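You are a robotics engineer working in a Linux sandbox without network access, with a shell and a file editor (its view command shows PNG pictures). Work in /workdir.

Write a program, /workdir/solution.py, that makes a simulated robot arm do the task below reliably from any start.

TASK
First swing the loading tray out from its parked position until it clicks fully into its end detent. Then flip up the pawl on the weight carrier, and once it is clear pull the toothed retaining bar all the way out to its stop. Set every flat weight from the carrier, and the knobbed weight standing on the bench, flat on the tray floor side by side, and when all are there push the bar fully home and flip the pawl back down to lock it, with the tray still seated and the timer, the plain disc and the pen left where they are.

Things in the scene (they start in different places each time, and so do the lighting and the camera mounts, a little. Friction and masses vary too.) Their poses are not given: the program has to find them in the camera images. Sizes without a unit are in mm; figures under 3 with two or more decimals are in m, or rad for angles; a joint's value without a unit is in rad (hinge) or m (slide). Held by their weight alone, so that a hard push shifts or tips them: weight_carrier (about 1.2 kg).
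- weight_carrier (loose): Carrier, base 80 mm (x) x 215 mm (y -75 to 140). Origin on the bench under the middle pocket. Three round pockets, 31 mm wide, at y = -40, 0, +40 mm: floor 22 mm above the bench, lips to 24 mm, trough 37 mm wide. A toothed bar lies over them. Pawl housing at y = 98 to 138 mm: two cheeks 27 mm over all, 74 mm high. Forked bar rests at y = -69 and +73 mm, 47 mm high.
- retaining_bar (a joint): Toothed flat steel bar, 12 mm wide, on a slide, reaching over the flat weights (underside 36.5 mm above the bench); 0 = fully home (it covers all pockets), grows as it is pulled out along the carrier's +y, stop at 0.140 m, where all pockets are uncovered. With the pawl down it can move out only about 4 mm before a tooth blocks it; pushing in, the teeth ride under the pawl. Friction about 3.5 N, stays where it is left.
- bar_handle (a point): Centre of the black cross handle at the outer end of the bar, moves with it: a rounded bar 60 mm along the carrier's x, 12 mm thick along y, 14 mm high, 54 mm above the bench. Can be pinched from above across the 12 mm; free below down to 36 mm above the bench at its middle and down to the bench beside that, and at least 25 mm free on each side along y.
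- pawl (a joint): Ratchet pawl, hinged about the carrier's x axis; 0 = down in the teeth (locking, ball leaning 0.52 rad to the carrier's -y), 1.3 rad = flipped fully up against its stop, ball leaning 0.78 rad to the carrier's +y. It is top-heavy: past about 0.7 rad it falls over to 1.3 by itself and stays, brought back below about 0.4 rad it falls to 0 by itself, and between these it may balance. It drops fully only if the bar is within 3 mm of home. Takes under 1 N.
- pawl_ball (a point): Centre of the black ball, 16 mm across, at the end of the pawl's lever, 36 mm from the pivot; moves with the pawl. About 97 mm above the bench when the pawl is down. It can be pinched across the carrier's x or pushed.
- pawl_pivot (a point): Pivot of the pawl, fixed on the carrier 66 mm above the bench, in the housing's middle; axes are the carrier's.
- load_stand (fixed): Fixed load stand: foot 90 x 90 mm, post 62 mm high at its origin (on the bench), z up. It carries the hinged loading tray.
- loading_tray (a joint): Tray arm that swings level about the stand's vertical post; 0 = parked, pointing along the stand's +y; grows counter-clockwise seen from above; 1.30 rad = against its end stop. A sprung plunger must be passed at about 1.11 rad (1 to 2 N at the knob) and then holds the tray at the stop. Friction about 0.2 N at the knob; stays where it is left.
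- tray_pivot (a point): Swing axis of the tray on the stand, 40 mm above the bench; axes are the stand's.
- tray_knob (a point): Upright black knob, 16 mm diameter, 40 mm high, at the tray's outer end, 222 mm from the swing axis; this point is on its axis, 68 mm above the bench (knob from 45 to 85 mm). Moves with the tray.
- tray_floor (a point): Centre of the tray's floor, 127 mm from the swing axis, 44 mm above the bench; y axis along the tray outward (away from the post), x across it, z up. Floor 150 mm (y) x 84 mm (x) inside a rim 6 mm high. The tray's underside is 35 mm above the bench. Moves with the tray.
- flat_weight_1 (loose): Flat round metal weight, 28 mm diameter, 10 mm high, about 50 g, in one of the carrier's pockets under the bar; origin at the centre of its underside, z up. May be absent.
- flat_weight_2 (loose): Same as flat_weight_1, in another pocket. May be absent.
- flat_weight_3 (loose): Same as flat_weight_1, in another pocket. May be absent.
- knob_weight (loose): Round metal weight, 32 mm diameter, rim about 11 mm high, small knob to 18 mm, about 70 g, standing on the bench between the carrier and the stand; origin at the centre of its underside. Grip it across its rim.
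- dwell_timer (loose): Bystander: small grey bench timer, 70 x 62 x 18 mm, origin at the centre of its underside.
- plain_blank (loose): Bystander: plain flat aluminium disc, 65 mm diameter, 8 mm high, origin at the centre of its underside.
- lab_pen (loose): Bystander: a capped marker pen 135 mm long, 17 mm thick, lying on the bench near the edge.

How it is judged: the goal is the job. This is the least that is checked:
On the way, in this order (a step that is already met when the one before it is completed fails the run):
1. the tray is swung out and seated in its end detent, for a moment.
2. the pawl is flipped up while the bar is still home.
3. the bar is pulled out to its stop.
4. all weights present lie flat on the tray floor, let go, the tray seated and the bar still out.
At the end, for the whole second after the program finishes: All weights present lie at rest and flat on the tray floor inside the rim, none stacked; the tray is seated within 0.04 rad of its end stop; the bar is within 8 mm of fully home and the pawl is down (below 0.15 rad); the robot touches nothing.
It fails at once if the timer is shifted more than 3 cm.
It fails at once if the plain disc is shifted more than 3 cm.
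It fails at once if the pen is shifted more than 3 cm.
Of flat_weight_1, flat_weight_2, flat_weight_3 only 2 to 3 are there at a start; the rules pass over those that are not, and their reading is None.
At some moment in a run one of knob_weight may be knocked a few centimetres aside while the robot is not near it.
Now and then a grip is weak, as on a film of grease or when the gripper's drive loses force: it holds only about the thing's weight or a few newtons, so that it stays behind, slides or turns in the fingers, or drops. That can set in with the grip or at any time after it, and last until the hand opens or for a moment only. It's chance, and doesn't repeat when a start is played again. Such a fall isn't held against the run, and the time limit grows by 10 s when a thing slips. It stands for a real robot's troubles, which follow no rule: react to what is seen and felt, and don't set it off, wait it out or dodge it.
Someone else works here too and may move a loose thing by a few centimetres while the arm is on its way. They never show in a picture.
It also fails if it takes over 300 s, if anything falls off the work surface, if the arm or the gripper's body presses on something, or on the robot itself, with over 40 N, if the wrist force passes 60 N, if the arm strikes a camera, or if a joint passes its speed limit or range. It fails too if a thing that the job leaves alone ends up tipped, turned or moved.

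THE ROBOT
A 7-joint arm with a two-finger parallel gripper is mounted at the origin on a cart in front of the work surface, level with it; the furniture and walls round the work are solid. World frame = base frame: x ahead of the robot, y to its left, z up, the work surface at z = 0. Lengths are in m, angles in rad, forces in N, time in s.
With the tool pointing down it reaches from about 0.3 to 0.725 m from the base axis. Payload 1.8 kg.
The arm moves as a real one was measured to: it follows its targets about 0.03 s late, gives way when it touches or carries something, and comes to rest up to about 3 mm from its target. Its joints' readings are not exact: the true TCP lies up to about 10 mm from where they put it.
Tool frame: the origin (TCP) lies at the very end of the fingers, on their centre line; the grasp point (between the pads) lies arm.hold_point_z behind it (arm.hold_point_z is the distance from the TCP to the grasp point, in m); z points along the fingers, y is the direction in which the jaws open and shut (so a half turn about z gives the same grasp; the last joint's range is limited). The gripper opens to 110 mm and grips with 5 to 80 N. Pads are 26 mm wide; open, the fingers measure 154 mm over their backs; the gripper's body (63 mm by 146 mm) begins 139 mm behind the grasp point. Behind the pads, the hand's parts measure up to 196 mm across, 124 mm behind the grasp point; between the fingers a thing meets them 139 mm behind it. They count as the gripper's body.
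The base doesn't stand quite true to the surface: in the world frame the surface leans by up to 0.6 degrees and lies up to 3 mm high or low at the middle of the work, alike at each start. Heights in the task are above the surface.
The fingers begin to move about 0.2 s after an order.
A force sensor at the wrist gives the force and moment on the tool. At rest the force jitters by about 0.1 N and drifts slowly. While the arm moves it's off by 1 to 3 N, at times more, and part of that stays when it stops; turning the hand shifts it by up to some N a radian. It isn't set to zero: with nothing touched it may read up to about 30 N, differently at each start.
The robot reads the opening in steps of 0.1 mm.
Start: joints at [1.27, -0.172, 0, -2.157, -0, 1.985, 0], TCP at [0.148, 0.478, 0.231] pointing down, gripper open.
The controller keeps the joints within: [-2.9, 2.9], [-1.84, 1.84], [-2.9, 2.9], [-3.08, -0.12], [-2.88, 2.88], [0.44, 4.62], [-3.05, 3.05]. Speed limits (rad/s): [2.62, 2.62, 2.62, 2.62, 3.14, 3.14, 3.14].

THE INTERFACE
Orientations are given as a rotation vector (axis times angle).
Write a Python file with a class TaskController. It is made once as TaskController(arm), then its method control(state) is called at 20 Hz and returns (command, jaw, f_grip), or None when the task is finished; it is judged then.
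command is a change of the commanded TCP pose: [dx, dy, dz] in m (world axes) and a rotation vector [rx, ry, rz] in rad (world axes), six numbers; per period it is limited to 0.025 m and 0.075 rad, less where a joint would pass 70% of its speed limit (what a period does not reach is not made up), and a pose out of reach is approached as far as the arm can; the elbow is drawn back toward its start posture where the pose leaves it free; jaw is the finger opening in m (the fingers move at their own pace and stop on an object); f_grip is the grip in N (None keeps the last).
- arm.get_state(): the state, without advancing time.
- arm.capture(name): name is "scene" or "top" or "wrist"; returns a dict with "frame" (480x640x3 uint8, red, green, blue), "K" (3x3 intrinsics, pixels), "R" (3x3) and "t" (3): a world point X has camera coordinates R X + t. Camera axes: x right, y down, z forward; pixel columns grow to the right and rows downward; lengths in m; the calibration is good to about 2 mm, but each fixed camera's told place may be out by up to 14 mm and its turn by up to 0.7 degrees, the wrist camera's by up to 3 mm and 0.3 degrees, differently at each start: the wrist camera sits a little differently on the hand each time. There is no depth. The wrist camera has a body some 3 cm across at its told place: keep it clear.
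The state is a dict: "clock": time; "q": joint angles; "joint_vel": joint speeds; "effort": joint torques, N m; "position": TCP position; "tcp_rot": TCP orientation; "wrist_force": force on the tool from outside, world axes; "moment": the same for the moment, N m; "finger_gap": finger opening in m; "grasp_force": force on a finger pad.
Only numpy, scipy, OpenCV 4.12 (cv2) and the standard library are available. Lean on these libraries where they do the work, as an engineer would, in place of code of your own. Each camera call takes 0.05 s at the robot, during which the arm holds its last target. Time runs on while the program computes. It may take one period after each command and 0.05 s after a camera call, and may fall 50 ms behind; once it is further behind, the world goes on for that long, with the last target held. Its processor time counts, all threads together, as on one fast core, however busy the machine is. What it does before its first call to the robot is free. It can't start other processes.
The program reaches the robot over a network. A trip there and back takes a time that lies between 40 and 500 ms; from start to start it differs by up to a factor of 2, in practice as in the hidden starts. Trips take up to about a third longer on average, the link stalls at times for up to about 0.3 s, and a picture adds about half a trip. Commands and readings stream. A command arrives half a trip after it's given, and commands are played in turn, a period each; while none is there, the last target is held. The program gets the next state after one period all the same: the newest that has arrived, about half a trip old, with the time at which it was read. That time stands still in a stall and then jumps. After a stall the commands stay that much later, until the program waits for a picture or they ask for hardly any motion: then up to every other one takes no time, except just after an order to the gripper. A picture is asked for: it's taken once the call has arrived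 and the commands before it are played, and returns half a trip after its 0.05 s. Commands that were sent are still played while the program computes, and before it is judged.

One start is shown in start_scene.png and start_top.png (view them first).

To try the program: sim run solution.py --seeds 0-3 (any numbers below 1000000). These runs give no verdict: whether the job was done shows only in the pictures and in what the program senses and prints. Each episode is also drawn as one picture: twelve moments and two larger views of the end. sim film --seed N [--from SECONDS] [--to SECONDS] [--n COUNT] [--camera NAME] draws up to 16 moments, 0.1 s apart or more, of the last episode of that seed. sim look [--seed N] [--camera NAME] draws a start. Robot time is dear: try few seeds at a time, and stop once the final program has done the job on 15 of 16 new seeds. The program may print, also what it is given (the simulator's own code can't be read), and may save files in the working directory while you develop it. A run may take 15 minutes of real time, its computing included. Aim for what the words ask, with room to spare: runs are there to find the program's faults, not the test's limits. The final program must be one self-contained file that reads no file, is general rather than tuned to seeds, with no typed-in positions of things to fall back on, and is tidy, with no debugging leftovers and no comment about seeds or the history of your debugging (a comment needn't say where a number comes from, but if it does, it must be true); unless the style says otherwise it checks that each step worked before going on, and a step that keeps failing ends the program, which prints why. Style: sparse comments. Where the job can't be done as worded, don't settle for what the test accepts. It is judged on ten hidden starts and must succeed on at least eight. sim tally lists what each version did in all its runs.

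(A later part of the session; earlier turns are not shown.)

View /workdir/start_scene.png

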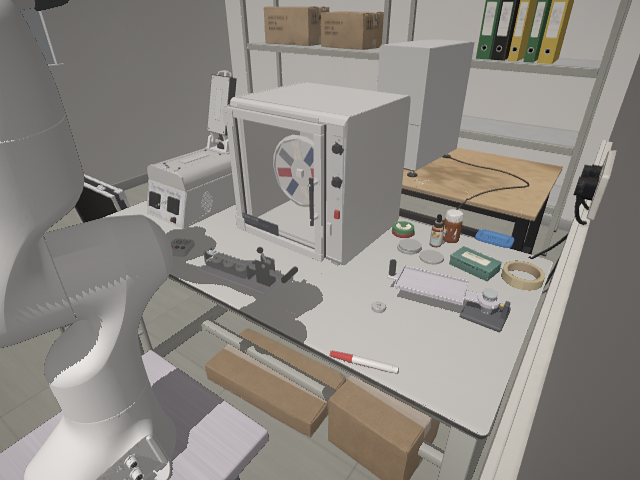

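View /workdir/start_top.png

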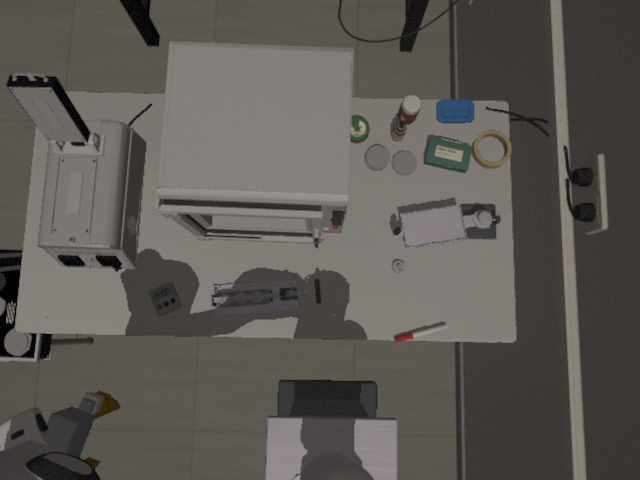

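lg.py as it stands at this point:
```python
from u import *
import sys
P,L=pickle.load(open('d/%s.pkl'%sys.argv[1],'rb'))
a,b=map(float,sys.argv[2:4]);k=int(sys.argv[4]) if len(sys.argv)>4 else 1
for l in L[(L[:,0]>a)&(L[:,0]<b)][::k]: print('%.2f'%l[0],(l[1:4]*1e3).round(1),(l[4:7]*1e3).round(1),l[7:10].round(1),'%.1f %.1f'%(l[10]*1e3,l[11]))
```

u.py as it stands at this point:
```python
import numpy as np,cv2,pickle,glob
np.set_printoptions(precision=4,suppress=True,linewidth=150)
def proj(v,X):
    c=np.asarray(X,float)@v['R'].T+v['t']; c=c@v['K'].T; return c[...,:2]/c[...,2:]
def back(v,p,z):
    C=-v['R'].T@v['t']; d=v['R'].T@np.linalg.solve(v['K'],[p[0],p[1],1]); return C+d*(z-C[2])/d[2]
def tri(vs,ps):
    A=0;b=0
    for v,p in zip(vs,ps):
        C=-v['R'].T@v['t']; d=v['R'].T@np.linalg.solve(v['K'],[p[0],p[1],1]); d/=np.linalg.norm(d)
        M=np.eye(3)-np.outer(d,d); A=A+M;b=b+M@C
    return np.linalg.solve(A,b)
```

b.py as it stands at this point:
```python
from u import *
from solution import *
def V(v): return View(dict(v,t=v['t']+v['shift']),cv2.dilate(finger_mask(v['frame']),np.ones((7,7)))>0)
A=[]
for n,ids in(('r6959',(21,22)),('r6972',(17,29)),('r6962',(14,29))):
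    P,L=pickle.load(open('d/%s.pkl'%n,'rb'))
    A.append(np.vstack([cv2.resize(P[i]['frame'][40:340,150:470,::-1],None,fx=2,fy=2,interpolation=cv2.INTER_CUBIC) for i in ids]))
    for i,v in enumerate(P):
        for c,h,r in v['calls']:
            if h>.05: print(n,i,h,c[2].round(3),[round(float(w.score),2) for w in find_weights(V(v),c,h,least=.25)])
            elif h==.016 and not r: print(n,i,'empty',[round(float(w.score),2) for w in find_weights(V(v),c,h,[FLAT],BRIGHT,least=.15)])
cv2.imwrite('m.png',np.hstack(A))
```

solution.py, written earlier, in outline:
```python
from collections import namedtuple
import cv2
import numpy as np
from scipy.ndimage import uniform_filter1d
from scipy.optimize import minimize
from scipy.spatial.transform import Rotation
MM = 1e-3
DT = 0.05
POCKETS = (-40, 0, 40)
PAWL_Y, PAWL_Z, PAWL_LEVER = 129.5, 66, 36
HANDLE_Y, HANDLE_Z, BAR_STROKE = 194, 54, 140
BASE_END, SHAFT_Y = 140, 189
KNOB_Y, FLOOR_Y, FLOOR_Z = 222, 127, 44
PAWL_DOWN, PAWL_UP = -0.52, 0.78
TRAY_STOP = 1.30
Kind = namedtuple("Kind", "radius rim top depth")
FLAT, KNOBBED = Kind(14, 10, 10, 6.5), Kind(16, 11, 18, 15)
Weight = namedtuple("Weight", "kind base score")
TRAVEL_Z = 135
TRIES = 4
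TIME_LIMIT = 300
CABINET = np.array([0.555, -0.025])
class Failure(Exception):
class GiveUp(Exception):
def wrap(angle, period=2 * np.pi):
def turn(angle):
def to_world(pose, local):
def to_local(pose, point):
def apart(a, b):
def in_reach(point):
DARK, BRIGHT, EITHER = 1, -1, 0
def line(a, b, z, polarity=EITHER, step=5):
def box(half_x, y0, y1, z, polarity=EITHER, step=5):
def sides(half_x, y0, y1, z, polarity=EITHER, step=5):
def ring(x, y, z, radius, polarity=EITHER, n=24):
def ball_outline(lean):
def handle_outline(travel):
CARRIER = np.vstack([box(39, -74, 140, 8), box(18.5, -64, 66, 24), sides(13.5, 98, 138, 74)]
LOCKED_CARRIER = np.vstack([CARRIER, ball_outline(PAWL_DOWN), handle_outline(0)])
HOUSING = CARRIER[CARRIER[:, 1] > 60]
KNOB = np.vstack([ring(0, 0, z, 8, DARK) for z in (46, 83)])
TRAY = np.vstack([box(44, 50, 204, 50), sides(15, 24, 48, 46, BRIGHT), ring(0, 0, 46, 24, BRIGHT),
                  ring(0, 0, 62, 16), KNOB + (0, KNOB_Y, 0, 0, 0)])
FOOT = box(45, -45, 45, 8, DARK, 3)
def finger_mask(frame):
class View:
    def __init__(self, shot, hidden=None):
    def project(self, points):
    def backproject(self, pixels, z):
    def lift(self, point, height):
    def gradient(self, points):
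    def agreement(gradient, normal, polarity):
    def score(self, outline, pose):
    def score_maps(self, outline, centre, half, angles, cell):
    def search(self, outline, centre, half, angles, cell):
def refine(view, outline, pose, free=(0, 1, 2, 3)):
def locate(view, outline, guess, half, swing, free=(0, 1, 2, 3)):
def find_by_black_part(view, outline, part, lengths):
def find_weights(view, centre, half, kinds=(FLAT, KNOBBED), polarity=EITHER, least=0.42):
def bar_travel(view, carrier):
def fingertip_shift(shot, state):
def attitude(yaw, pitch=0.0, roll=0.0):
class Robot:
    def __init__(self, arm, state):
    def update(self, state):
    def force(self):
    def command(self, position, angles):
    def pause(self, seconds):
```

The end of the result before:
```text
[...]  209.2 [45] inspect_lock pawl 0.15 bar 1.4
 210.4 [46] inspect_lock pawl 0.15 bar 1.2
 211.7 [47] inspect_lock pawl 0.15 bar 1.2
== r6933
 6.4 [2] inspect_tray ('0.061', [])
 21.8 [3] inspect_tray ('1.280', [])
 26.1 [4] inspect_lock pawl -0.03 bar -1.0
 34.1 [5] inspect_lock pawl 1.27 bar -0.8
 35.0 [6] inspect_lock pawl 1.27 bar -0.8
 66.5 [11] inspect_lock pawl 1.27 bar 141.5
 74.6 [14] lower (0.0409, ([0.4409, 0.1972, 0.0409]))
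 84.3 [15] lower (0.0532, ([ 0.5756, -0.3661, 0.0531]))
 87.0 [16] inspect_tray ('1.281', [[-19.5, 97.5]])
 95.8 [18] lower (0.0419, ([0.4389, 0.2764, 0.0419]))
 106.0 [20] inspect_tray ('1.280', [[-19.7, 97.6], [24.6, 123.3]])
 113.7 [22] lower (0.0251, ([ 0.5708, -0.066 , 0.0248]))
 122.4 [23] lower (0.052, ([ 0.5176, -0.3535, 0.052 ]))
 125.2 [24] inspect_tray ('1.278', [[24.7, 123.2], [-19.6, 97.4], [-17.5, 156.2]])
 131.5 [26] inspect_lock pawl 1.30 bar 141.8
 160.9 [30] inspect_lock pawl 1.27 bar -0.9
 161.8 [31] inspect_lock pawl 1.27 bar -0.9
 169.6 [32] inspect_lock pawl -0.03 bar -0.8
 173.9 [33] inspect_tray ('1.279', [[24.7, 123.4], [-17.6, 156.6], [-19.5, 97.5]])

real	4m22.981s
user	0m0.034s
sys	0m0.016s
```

```bash
cd /workdir; grep -E "stroke|locate (113|232)" d/r6924.txt | tail -14 | sed 's/array//g'; python3 lg.py r6924 193 195.5 3; python3 lg.py r6933 15.8 18 3; cat > b.py <<'E'
from u import *
from solution import *
import re
def V(v): return View(dict(v,t=v['t']+v['shift']),cv2.dilate(finger_mask(v['frame']),np.ones((7,7)))>0)
for f in sorted(glob.glob('d/r*.pkl')):
    P,L=pickle.load(open(f,'rb'));T=open(f[:-3]+'txt').read();o=[]
    for m in list(re.finditer(r'\[(\d+)\] locate 204 \[([^\]]*)\]',T))[:3]:
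        v=V(P[int(m[1])]);t=np.array(m[2].split(),float)
        ft,sc=refine(v,FOOT,v.search(FOOT,t,3*MM,np.arange(-.3,.3,.02),MM));f2,s2=locate(v,FOOT,np.r_[t[:3],0],.004,.3)
        o+=['| %.3f  %.3f %.2f  %.3f %.2f'%(t[3],ft[3],sc,f2[3],s2)]
    print(f,*o)
E
python3 b.py
```

View /workdir/pics/film_17_10.png

```text
 167.9 [37] locate 232 [0.4438 0.2436 0.0037 3.2422] 0.64
 179.6 [38] stroke ('F med', ([ -3.7,  -1.2, -13.8]), 'max', ([ 4.8,  2.2, 15. ]), 'moved', ([-3.5, 35.6, -0.4]), 'sink 0.7 gap 7.3')
 179.9 [39] locate 113 [0.4436 0.246  0.0037 3.2422] 0.61
 184.9 [39] stroke ('F med', ([ -4.1,  -1. , -13.7]), 'max', ([ 4.7,  2.3, 15.5]), 'moved', ([-3.6, 35. , -0.1]), 'sink 0.6 gap 6.6')
 185.2 [40] locate 113 [0.4432 0.247  0.0037 3.2422] 0.55
 190.1 [40] stroke ('F med', ([ -3.6,  -1.6, -13.8]), 'max', ([ 4.6,  2.2, 14.5]), 'moved', ([-3.6, 35.1,  0.1]), 'sink 0.6 gap 6.6')
 190.4 [41] locate 113 [0.4422 0.2476 0.0037 3.2422] 0.53
 195.4 [41] stroke ('F med', ([ -4.1,  -1.6, -13.5]), 'max', ([ 4.9,  2.8, 14.1]), 'moved', ([-3.5, 37.6,  0.3]), 'sink 0.8 gap 54.1')
 198.9 [42] locate 232 [0.436  0.2469 0.0034 3.2877] 0.59
 200.1 [43] locate 232 [0.4359 0.2469 0.0038 3.2863] 0.59
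 207.9 [44] locate 232 [0.4358 0.247  0.0041 3.2852] 0.60
 209.2 [45] locate 232 [0.436  0.2471 0.004  3.2855] 0.60
 210.4 [46] locate 232 [0.4359 0.2471 0.0042 3.2866] 0.60
 211.7 [47] locate 232 [0.4359 0.247  0.004  3.2849] 0.60
193.03 [467.4  17.6  34.3] [465.5  25.3  29.4] [-4.4 -3.7 -5.1] 54.1 35.6
193.18 [467.1  22.9  34.3] [464.9  30.1  29.1] [-4.9 -3.8 -5.7] 54.1 35.5
193.32 [466.7  27.7  34.2] [464.2  34.8  29.2] [-5.1 -5.3 -8.3] 54.1 35.5
193.47 [466.4  32.1  34.1] [463.5  39.6  29.2] [-4.8 -6.1 -9.1] 54.1 35.5
193.62 [465.8  37.2  34.1] [462.7  44.3  29.3] [-5.3 -6.3 -9.5] 54.1 35.5
193.77 [465.1  41.7  34.2] [462.1  48.9  29.1] [-4.9 -5.  -9. ] 54.1 35.5
193.93 [464.3  46.6  34.2] [461.6  51.8  29. ] [ -4.6  -4.8 -10. ] 54.1 35.5
194.07 [463.9  49.5  34.2] [461.2  53.4  28.9] [ -4.5  -5.2 -10. ] 54.1 35.5
194.22 [463.6  50.9  34.2] [460.8  54.6  28.9] [ -4.7  -5.5 -10. ] 54.1 35.5
194.38 [463.4  52.1  34.2] [460.5  55.8  28.8] [-4.5 -5.1 -9.7] 54.1 35.5
194.53 [463.2  53.3  34.2] [460.5  55.8  28.8] [ -4.1  -4.8 -10. ] 54.1 35.5
194.68 [463.2  53.6  34.2] [461.6  54.6  31.9] [-4.1 -4.8 -9.6] 54.1 35.5
194.82 [463.3  53.5  34.8] [462.7  53.5  34.9] [-2.2 -4.1 -1.6] 54.1 35.6
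194.97 [463.   53.4  35.2] [462.7  53.5  34.9] [-1.  -3.6  2. ] 57.2 12.0
195.12 [463.   53.4  35.2] [462.7  53.5  34.9] [-0.6 -3.4  4.3] 64.0 0.0
195.28 [462.9  53.6  35.1] [462.7  53.5  34.9] [-0.5 -3.3  4.4] 73.6 0.0
195.43 [462.9  53.6  35.1] [462.7  53.5  40.9] [-0.4 -3.5  4.2] 74.0 0.0
15.82 [ 462.3 -298.8   67.8] [ 460.3 -306.7   67.3] [ -0.5 -11.9  -5.2] 20.0 0.1
15.97 [ 460.1 -306.3   67.6] [ 458.9 -311.9   67.3] [ -1.4 -11.8  -6.5] 20.0 0.0
16.12 [ 458.8 -311.5   67.6] [ 458.2 -314.9   67.3] [ -0.4 -11.7  -5.8] 20.0 0.0
16.27 [ 458.1 -314.6   67.7] [ 458.1 -315.5   67.3] [ -0.6 -11.6  -6. ] 20.0 0.0
16.42 [ 457.7 -315.5   67.6] [ 458.1 -315.5   67.3] [ -0.5 -12.   -5.7] 20.0 0.0
16.57 [ 457.7 -315.6   67.6] [ 458.1 -315.5   67.3] [ -0.5 -12.3  -5.7] 20.0 0.0
16.72 [ 457.6 -315.8   67.7] [ 457.7 -317.    67.3] [ -0.9 -12.2  -6. ] 20.0 0.0
16.87 [ 457.3 -316.9   67.7] [ 457.2 -319.3   67.3] [ -0.7 -12.5  -6.1] 20.0 0.0
17.02 [ 456.9 -319.1   67.7] [ 456.7 -321.5   67.3] [ -0.5 -12.2  -6. ] 20.0 0.0
17.17 [ 456.6 -321.2   67.6] [ 456.3 -323.8   67.3] [ -1.4 -12.   -6.2] 20.0 0.1
17.32 [ 456.2 -323.4   67.6] [ 455.9 -326.1   67.3] [ -0.7 -11.8  -5.7] 20.0 0.0
17.47 [ 455.7 -325.7   67.6] [ 455.5 -328.4   67.3] [  0.3 -12.6  -6.2] 20.0 0.6
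17.62 [ 455.8 -326.    67.5] [ 455.1 -330.7   67.3] [ -0.4 -14.1  -5.7] 20.0 1.2
17.77 [ 455.9 -326.5   67.5] [ 454.8 -332.3   67.3] [ -0.5 -16.5  -6.4] 20.0 2.3
17.92 [ 455.9 -326.7   67.4] [ 454.8 -332.3   67.3] [ -0.3 -17.7  -6.6] 20.0 3.0
d/r6924.pkl | 0.116  0.090 0.81  0.089 0.81 | 1.383  0.081 0.66  0.086 0.67 | 1.385  0.081 0.67  0.081 0.67
d/r6929.pkl | 0.243  0.054 0.72  0.051 0.72 | 0.348  0.054 0.72  0.054 0.72 | 1.358  0.054 0.72  0.053 0.72
d/r6931.pkl | 0.245  0.056 0.71  0.054 0.71 | 1.358  0.058 0.66  0.057 0.66
d/r6933.pkl | 0.154  0.092 0.73  0.087 0.72 | 1.373  0.077 0.67  0.077 0.67 | 1.373  0.077 0.68  0.075 0.68
d/r6959.pkl | 0.109  -0.038 0.71  -0.038 0.71 | 1.263  -0.040 0.68  -0.039 0.68 | 1.264  -0.039 0.68  -0.040 0.68
d/r6960.pkl | 0.067  -0.034 0.66  -0.024 0.69 | 1.269  -0.032 0.67  -0.032 0.67
d/r6961.pkl | 0.098  0.010 0.70  0.002 0.70 | 1.301  0.005 0.66  0.005 0.66
d/r6962.pkl | 0.177  -0.006 0.70  -0.001 0.70 | 1.291  -0.010 0.68  -0.012 0.68 | 1.291  -0.006 0.68  -0.012 0.68
d/r6972.pkl | 6.259  -0.057 0.85  -0.057 0.85 | 1.244  -0.061 0.67  -0.061 0.67 | 1.242  -0.057 0.68  -0.057 0.68
d/r6989.pkl | 0.117  -0.056 0.69  -0.054 0.70 | 1.243  -0.061 0.67  -0.061 0.67 | 1.246  -0.062 0.67  -0.062 0.67
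d/r6998.pkl | 0.241  0.070 0.67  0.076 0.67 | 1.371  0.071 0.67  0.070 0.67 | 1.372  0.069 0.67  0.068 0.67
d/r7006.pkl | 0.172  -0.003 0.73  -0.004 0.73 | 1.294  -0.008 0.68  -0.005 0.68 | 1.294  -0.011 0.68  -0.010 0.68
```

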